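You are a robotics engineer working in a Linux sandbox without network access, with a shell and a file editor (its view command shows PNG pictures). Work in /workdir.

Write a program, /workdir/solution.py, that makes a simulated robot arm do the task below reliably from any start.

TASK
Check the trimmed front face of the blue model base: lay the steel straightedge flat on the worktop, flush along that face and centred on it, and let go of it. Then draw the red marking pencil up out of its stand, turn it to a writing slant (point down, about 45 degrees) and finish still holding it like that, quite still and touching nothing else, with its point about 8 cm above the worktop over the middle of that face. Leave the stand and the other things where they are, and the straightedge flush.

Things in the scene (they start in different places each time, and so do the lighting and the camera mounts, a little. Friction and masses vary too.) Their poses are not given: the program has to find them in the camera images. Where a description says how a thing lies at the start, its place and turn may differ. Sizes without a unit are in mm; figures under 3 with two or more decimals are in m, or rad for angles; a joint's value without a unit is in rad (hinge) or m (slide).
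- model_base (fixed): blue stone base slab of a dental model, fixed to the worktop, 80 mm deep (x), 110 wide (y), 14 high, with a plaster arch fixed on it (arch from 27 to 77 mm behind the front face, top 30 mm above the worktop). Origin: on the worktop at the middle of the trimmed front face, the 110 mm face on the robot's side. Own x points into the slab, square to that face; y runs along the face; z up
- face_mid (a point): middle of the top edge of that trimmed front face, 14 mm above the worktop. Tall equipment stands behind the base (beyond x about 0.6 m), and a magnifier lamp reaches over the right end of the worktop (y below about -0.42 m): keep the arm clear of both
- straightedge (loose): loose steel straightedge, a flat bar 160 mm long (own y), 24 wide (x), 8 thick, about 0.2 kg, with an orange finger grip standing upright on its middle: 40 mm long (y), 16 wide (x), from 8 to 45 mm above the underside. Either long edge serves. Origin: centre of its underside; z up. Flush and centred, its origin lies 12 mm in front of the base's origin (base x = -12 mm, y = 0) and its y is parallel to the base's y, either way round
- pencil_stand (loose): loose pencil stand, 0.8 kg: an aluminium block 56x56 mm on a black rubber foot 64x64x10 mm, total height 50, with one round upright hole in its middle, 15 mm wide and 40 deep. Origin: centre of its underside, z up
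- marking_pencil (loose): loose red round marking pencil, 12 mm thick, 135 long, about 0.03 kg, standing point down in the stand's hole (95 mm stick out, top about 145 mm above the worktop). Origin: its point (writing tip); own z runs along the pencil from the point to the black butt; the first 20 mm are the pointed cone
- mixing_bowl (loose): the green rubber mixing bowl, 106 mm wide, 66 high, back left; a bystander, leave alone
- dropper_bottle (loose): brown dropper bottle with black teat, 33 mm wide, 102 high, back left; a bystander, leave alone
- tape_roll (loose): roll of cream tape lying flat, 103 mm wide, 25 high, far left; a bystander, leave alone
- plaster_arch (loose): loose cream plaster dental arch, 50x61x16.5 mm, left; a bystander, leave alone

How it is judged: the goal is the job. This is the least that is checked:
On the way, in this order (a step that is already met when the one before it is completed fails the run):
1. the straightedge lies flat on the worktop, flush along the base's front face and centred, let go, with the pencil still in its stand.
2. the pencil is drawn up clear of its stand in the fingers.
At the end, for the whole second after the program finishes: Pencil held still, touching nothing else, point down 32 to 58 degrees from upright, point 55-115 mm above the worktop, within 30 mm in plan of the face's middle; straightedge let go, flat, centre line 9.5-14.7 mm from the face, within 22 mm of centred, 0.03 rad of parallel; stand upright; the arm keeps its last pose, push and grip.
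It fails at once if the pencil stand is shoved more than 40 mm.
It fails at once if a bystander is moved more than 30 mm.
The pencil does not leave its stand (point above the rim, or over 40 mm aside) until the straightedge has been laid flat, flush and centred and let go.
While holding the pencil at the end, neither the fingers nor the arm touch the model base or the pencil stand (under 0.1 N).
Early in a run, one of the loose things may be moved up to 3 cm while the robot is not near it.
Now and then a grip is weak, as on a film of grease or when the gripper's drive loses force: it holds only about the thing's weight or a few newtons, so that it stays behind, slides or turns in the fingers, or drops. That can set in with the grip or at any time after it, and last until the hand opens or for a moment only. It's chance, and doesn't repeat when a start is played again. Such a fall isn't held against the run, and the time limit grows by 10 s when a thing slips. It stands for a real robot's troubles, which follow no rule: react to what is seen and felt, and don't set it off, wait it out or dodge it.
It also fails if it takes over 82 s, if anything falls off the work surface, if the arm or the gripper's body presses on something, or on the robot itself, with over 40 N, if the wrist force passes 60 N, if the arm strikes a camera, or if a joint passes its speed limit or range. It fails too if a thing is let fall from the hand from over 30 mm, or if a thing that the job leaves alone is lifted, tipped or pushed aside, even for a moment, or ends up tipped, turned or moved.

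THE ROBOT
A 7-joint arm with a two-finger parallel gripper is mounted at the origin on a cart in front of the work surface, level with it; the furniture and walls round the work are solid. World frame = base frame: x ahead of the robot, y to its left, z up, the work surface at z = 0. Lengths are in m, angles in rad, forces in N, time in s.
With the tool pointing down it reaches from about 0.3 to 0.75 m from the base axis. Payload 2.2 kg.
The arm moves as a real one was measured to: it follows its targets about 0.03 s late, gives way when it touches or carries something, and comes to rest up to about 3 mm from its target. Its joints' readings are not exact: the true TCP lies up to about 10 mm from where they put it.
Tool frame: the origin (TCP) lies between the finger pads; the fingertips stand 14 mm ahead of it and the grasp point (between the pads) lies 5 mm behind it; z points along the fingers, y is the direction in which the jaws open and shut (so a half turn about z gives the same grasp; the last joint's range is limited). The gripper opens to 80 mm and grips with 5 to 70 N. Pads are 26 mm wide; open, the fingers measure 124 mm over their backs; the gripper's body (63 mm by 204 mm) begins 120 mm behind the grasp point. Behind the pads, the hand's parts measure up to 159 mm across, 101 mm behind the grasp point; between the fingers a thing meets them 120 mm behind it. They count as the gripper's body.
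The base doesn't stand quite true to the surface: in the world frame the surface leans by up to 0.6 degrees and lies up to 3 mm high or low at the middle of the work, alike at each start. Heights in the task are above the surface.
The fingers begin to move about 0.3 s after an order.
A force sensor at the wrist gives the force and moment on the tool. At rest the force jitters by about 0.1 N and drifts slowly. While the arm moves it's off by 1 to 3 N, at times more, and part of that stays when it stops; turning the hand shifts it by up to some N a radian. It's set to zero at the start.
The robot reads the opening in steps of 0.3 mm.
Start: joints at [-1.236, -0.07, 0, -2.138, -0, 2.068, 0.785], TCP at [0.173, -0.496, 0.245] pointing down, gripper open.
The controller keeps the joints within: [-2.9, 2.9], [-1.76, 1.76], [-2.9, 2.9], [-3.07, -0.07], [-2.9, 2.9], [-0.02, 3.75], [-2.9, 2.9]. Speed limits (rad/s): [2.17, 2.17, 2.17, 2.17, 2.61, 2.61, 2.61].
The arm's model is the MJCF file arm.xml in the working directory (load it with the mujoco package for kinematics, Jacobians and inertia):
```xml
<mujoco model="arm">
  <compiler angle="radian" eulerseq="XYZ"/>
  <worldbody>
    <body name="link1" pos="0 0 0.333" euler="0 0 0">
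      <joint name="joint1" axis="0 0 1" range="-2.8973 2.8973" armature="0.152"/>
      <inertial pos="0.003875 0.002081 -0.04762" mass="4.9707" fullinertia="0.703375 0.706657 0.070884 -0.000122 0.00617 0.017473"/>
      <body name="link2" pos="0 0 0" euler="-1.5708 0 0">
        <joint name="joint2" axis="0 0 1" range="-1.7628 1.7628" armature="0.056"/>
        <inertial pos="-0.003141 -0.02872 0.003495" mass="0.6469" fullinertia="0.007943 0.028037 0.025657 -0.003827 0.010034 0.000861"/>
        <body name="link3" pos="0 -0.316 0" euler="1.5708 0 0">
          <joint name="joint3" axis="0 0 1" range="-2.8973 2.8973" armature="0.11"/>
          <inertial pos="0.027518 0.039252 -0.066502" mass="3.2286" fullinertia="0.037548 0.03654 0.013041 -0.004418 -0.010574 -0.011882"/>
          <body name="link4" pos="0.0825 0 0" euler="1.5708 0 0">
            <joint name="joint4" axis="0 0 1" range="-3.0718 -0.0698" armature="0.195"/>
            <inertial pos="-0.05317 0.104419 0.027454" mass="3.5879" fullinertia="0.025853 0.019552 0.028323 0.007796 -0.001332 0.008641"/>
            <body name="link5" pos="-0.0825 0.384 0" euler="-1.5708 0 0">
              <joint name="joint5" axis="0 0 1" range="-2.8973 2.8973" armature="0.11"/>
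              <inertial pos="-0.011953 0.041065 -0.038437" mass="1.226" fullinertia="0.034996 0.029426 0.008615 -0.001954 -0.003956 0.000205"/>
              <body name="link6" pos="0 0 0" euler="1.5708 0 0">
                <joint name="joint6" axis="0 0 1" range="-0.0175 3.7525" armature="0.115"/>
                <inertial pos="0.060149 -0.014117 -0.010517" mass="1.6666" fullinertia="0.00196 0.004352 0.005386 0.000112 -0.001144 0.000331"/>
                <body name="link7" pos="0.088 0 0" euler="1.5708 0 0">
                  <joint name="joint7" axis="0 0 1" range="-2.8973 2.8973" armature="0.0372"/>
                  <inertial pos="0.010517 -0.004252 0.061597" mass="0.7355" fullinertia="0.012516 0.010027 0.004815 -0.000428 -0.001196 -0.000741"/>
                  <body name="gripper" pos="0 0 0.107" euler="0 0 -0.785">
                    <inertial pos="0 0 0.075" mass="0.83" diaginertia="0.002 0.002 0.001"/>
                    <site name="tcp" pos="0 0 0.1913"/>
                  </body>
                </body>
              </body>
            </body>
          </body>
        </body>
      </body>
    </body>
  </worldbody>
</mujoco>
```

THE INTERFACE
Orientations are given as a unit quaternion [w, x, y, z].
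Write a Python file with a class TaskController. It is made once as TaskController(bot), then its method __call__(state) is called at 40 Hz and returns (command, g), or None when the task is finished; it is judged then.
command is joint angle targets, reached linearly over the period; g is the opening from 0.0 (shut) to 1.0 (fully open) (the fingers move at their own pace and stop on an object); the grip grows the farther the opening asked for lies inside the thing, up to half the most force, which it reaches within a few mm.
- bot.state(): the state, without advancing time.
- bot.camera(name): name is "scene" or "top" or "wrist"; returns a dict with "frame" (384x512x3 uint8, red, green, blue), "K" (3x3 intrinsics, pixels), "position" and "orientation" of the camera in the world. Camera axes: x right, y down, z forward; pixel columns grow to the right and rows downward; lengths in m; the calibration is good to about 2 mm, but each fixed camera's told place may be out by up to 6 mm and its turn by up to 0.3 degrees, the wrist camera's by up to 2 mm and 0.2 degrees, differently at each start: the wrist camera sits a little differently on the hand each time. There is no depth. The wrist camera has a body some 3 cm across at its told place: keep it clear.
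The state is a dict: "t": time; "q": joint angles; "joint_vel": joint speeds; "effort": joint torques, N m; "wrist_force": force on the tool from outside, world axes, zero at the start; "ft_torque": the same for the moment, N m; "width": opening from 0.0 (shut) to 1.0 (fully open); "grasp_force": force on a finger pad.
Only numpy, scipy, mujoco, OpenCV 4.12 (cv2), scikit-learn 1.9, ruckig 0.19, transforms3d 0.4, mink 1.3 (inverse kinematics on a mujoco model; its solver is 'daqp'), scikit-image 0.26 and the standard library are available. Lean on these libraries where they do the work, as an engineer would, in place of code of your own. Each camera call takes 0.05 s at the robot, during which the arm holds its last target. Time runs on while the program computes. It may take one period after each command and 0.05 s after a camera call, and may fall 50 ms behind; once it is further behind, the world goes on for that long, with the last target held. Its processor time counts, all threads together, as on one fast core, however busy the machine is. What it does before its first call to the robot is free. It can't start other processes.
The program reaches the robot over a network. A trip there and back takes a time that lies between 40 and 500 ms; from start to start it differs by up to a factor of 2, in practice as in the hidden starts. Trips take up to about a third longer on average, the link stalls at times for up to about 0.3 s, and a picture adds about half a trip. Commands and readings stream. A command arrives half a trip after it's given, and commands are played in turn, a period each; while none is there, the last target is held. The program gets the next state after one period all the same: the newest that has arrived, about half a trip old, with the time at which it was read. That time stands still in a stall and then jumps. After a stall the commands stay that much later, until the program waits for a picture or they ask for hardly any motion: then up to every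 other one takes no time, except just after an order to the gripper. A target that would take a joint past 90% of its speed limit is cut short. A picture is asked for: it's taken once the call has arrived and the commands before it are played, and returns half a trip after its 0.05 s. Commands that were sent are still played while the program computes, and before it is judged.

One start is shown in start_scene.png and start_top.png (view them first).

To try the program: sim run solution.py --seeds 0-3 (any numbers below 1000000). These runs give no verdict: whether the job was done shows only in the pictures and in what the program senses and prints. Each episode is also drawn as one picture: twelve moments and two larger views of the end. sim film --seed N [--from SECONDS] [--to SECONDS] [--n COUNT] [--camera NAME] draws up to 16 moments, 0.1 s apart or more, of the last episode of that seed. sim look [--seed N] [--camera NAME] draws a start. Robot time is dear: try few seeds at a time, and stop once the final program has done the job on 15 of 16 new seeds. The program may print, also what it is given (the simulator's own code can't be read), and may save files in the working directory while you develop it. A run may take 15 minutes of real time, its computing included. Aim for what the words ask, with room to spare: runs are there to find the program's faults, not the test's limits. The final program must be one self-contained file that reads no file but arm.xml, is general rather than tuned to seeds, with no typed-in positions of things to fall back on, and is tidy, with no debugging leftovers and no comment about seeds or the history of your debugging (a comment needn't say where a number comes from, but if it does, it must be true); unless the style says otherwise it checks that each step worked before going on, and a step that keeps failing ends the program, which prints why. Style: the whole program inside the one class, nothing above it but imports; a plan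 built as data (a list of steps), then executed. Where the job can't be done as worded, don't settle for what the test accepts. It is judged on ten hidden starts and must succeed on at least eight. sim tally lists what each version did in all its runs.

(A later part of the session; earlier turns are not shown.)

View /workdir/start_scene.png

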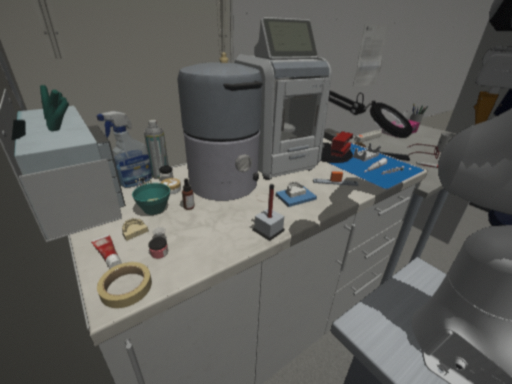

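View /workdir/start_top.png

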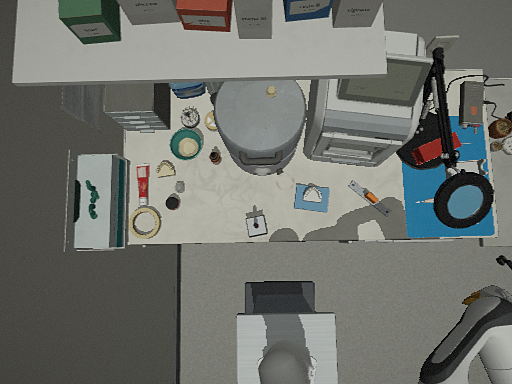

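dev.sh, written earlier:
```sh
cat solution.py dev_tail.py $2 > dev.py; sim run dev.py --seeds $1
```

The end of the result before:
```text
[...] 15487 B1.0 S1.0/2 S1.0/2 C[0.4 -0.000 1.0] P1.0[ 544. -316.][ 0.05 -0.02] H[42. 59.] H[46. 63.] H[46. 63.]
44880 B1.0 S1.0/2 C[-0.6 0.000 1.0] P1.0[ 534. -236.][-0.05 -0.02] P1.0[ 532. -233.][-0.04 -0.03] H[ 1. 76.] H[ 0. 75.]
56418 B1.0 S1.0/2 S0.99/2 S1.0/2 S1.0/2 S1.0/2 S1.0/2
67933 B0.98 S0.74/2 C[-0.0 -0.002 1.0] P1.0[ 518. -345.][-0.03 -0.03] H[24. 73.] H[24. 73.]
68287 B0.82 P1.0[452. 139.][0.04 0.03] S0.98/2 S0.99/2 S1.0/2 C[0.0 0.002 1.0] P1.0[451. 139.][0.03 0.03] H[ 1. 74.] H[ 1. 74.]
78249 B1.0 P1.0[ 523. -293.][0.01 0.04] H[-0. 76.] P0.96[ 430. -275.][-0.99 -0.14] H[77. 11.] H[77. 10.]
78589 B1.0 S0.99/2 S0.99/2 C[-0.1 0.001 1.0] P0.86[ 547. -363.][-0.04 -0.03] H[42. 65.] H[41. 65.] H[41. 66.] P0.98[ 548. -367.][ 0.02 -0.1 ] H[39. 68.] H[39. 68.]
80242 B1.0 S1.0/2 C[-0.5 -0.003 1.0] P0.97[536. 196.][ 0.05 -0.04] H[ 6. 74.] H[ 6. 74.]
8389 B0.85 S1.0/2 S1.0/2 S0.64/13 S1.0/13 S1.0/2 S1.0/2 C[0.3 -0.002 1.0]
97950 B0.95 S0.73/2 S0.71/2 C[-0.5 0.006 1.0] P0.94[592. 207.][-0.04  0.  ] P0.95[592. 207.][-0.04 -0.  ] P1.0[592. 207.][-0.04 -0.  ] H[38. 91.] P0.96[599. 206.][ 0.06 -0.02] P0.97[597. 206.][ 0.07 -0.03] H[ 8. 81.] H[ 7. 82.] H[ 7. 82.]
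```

```bash
cd /workdir && sim run solution.py --seeds 100-103
```

```text
seed 100: ran (35.21 s, 1.27 s of it while the program computed)
  peaks (forces smoothed over 0.04 s; joint_speed as a share of its limit): {'wrist_N': 7.23, 'joint_speed': 0.72}
  printed:
    20.6 s: straightedge flush: gap -0.4 mm, off centre 0.5 mm, skew -0.004 rad
    28.0 s: the grip is only 1.8 N, gripping afresh
    33.9 s: done
seed 101: ran (39.24 s, 1.35 s of it while the program computed)
  peaks (forces smoothed over 0.04 s; joint_speed as a share of its limit): {'wrist_N': 8.39, 'joint_speed': 0.7}
  printed:
    23.3 s: straightedge flush: gap 0.5 mm, off centre -0.3 mm, skew -0.000 rad
    37.9 s: done
seed 102: ran (33.44 s, 1.32 s of it while the program computed)
  peaks (forces smoothed over 0.04 s; joint_speed as a share of its limit): {'wrist_N': 9.31, 'joint_speed': 0.72}
  printed:
    21.8 s: straightedge flush: gap 0.9 mm, off centre -0.7 mm, skew -0.002 rad
    32.1 s: done
seed 103: ran (36.97 s, 2.07 s of it while the program computed)
  peaks (forces smoothed over 0.04 s; joint_speed as a share of its limit): {'wrist_N': 9.69, 'joint_speed': 0.74}
  printed:
    18.8 s: straightedge flush: gap 0.6 mm, off centre -1.3 mm, skew 0.001 rad
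    35.6 s: done
seed 100 drawn, picture: /workdir/pics/film_30_100.png
seed 101 drawn, picture: /workdir/pics/film_30_101.png
seed 102 drawn, picture: /workdir/pics/film_30_102.png
seed 103 drawn, picture: /workdir/pics/film_30_103.png
4 run
```

View /workdir/pics/film_30_100.png

View /workdir/pics/film_30_101.png

View /workdir/pics/film_30_102.png

View /workdir/pics/film_30_103.png

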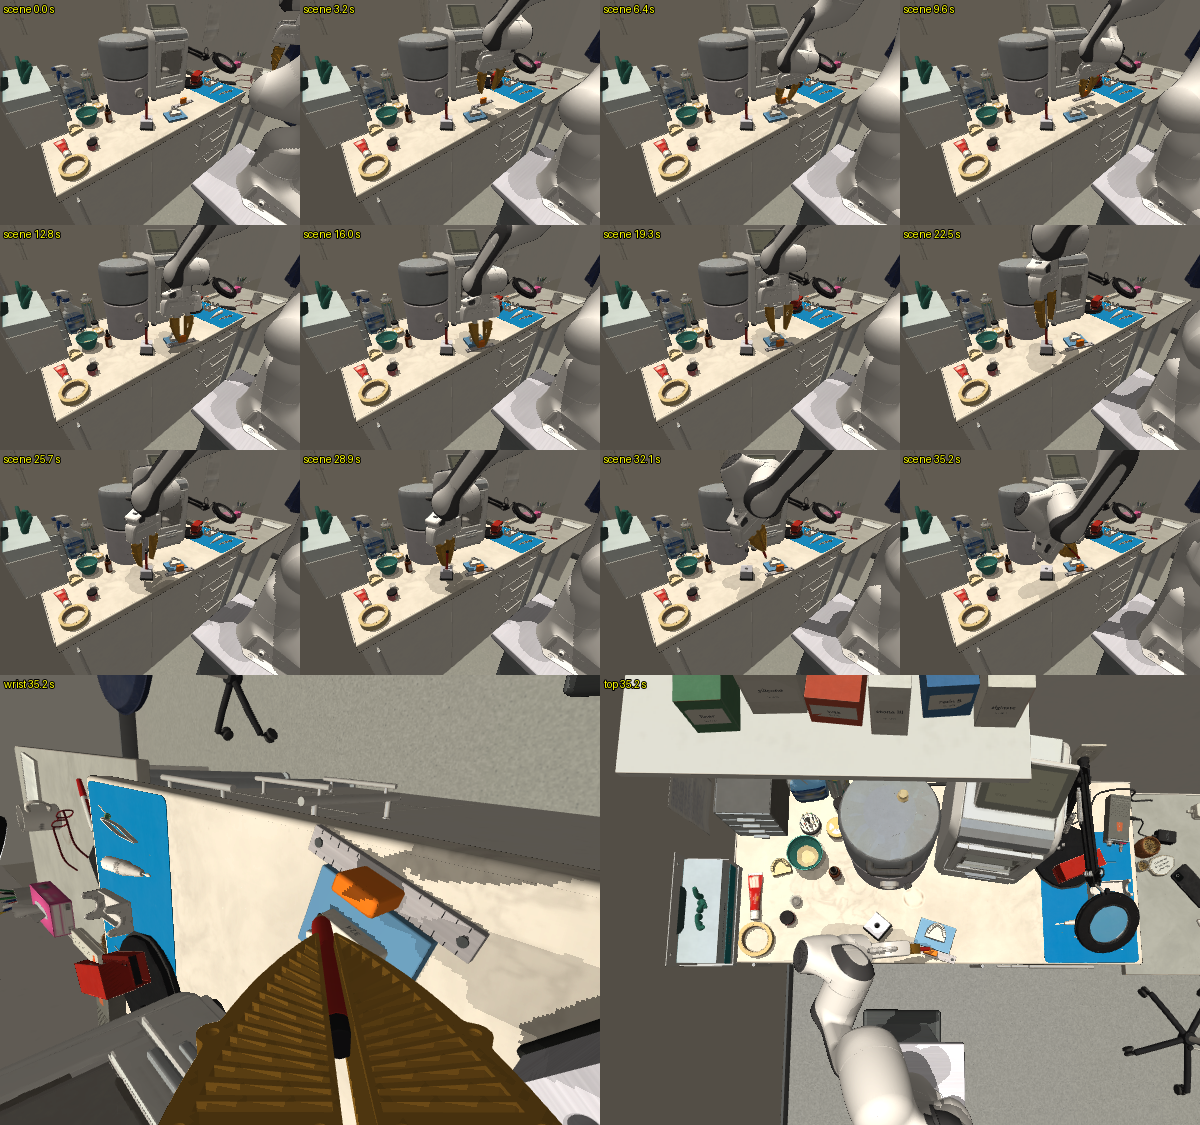

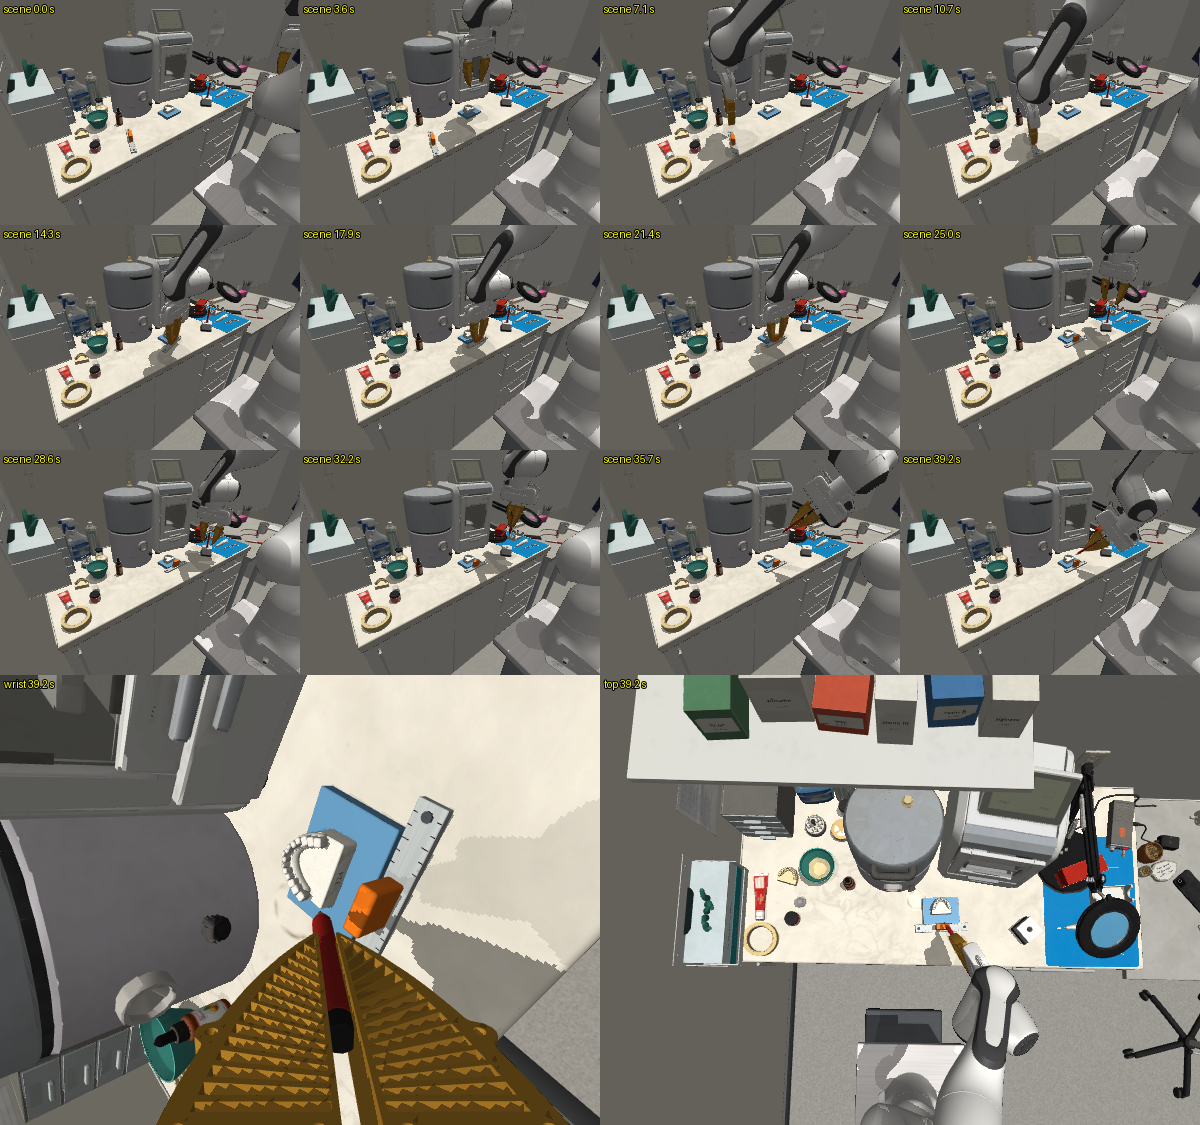

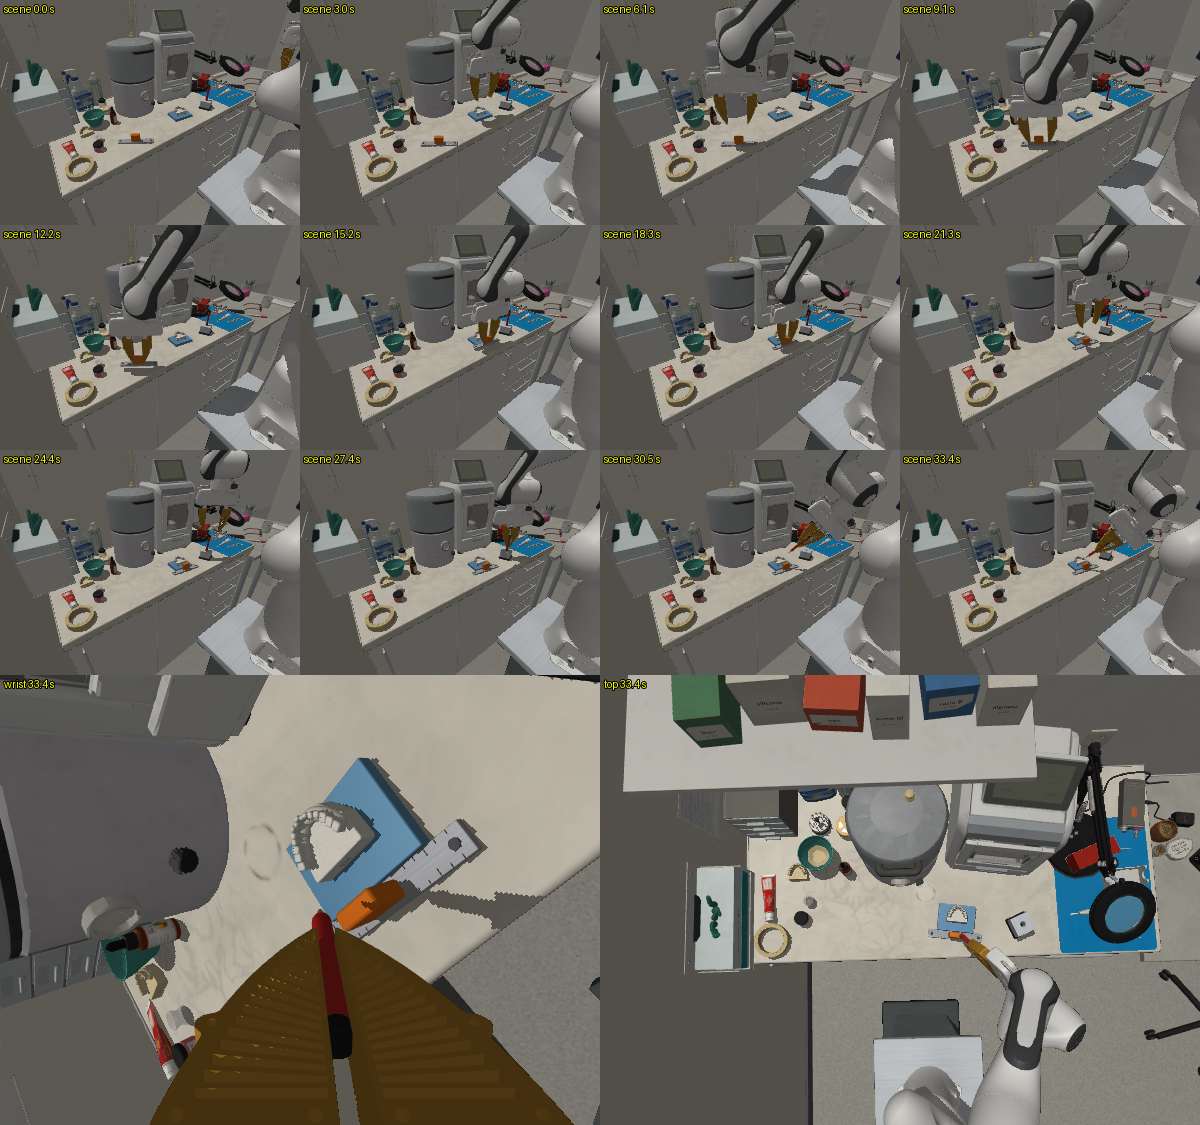

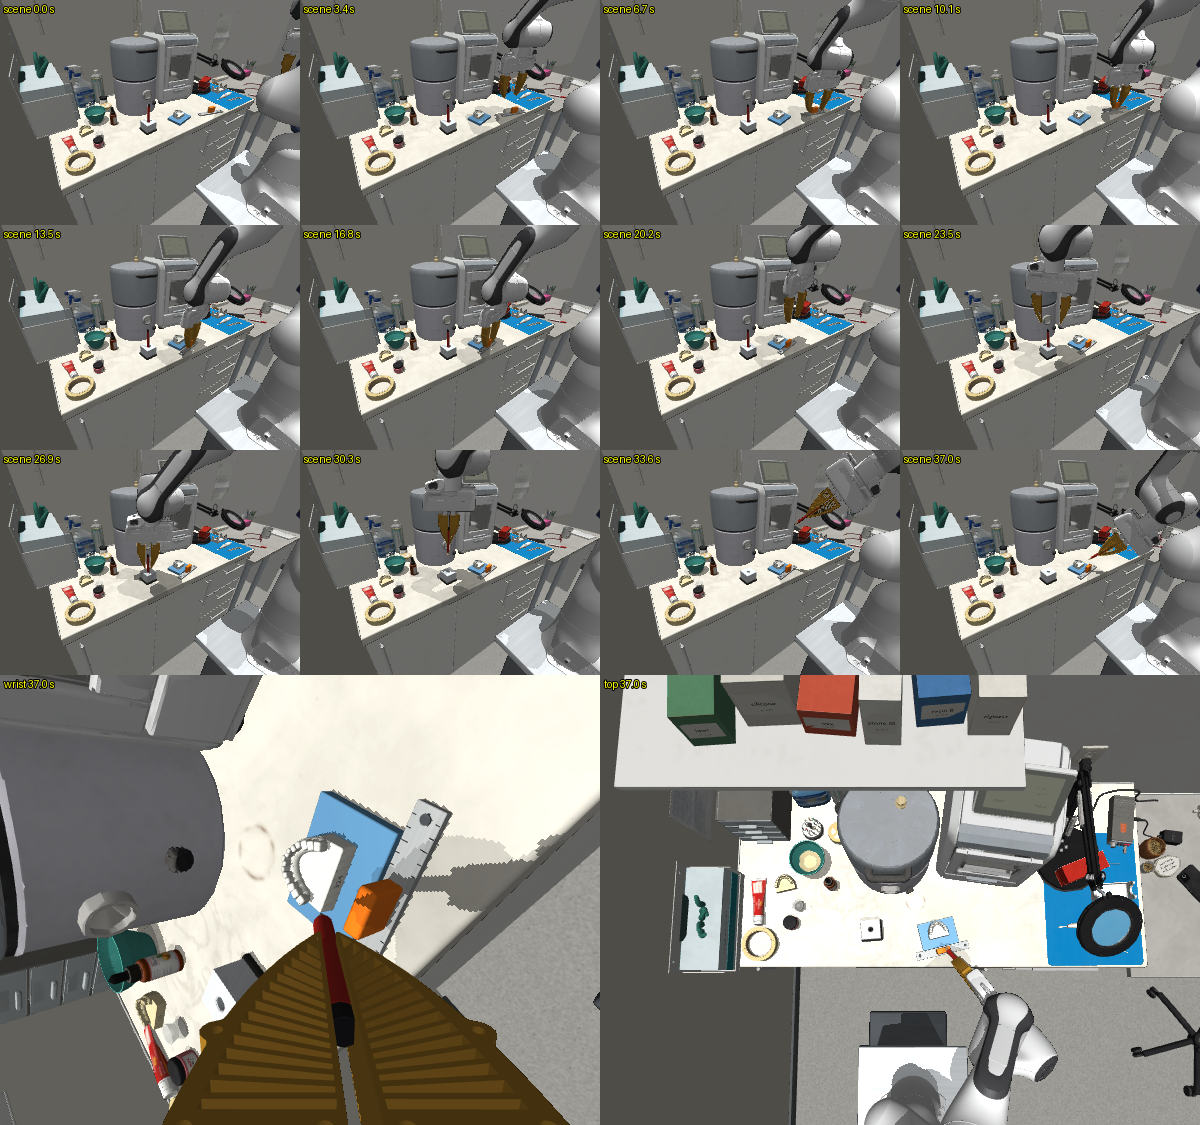

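```bash
cd /workdir && sim run solution.py --seeds 104-107
```

```text
seed 104: ran (37.8 s, 1.74 s of it while the program computed)
  peaks (forces smoothed over 0.04 s; joint_speed as a share of its limit): {'wrist_N': 10.73, 'joint_speed': 0.89}
  printed:
    25.6 s: straightedge flush: gap -0.6 mm, off centre 0.1 mm, skew -0.001 rad
    36.4 s: done
seed 105: ran (15.0 s, 0.68 s of it while the program computed)
  peaks (forces smoothed over 0.04 s; joint_speed as a share of its limit): {'wrist_N': 4.5, 'joint_speed': 0.77}
  printed:
    2.8 s: 'measure base' failed: the blue patch does not match the base
    6.4 s: 'measure base' failed: the blue patch does not match the base
    9.9 s: 'measure base' failed: the blue patch does not match the base
    13.7 s: 'measure base' failed: the blue patch does not match the base
    Giving up at 'measure base': it keeps failing
seed 106: ran (38.87 s, 1.58 s of it while the program computed)
  peaks (forces smoothed over 0.04 s; joint_speed as a share of its limit): {'wrist_N': 10.03, 'joint_speed': 0.75}
  printed:
    23.6 s: straightedge flush: gap -0.1 mm, off centre -0.4 mm, skew -0.002 rad
    37.5 s: done
seed 107: ran (38.44 s, 1.57 s of it while the program computed)
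  peaks (forces smoothed over 0.04 s; joint_speed as a share of its limit): {'wrist_N': 9.33, 'joint_speed': 0.78}
  printed:
    22.7 s: straightedge flush: gap -0.2 mm, off centre -0.2 mm, skew -0.004 rad
    37.1 s: done
seed 104 drawn, picture: /workdir/pics/film_34_104.png
seed 105 drawn, picture: /workdir/pics/film_34_105.png
seed 106 drawn, picture: /workdir/pics/film_34_106.png
seed 107 drawn, picture: /workdir/pics/film_34_107.png
4 run
```

View /workdir/pics/film_34_105.png

View /workdir/pics/film_34_104.png

```bash
cd /workdir && sh dev.sh 105; cat show.py reg.py
```

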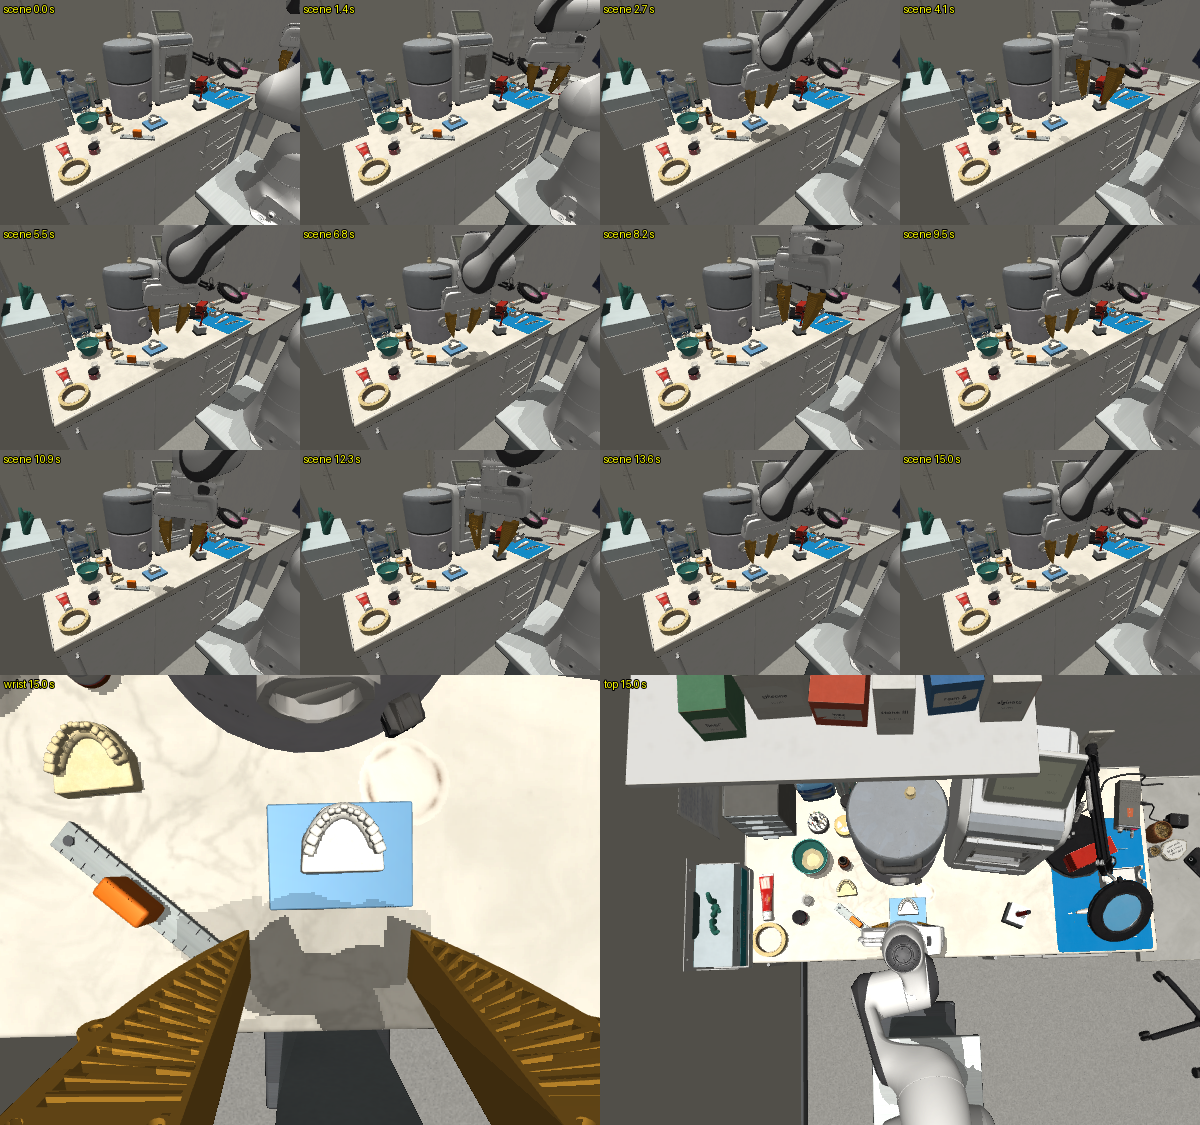

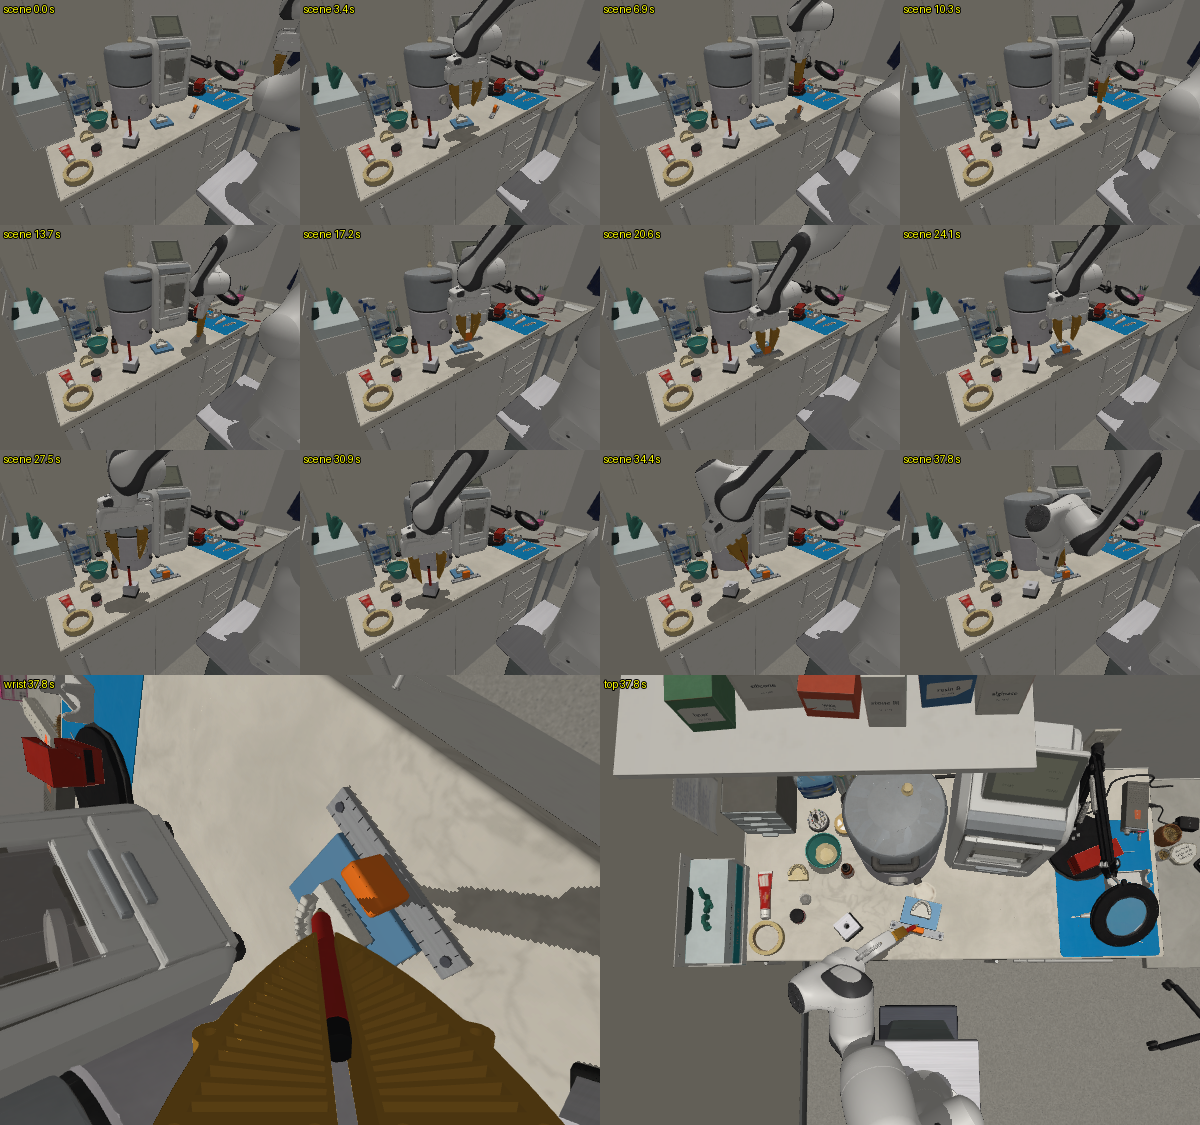

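```text
seed 105: ran (15.27 s, 0.62 s of it while the program computed)
  peaks (forces smoothed over 0.04 s; joint_speed as a share of its limit): {'wrist_N': 4.24, 'joint_speed': 0.77}
  printed:
    2.8 s: 'measure base' failed: the blue patch does not match the base
    6.3 s: 'measure base' failed: the blue patch does not match the base
    9.8 s: 'measure base' failed: the blue patch does not match the base
    13.6 s: 'measure base' failed: the blue patch does not match the base
    Giving up at 'measure base': it keeps failing
    id 36589 susur@0.0 mebas@0.2 susur@4.1 mebas@4.4 susur@7.7 mebas@7.9 susur@11.1 mebas@11.6
seed 105 drawn, picture: /workdir/pics/film_35_105.png
1 run
import sys;from u import *
P,L=pickle.load(open(f'd/r_{sys.argv[1]}.pkl','rb'))
key=sys.argv[2] if len(sys.argv)>2 else ''
ims=[]
for i,(tag,c,v,th,held,t) in enumerate(P):
    if key not in tag or c!='wrist':continue
    im=cv2.resize(v['rgb'][110:384,130:400,::-1],None,fx=1.4,fy=1.4,interpolation=cv2.INTER_CUBIC)
    ims.append(cv2.putText(im,f'{i} {tag} {t:.1f}',(5,20),0,.6,(0,0,255),2))
ims+=[ims[0]*0]*(-len(ims)%5)
cv2.imwrite('pics/m.png',np.vstack([np.hstack(ims[i:i+5]) for i in range(0,len(ims),5)]))
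import glob;from t3 import *
sh=[]
def fit(*a,**k):
    r=of(*a,**k);sh.append(round(r[1],2));return r
s.fit=fit
for f in sorted(glob.glob('d/r_*.pkl')):
  P,L=pickle.load(open(f,'rb'));out=[]
  for i,(tag,c,v,th,held,t) in enumerate(P):
    if c!='wrist':continue
    v=dict(v,rgb=v['rgb'].astype(np.float32));s.things=dict(th);s.held=held;sh.clear()
    try:
      if tag=='measure base': s.locate_base(v);out.append(f'B{sh[-1]}')
      elif tag=='sight straightedge' and not held: s.locate_bar(v);out.append(f'S{sh[-1]}/{len(sh)}')
      elif tag=='check straightedge':
        b=s.locate_bar(v);o=np.linalg.inv(s.locate_base(v,b))@b;out.append('C[%.1f %.3f %s]'%(-o[0,3]*1e3-12,o[0,1],sh[-1]))
      elif tag in('sight pencil','measure stand'): T=s.locate_pencil(v);out.append(f'P{sh[-1]}{((T@[0,0,.08,1])[:2]*1e3).round()}{T[:2,2].round(2)}')
      elif held and held[0]=='pencil': out.append(f'H{(s.pencil_seat(v)[[0,2],3]*1e3).round()}')
    except s.Fault as e: out.append(f'<{i} {e}>')
  print(f[4:-4],' '.join(out))
```

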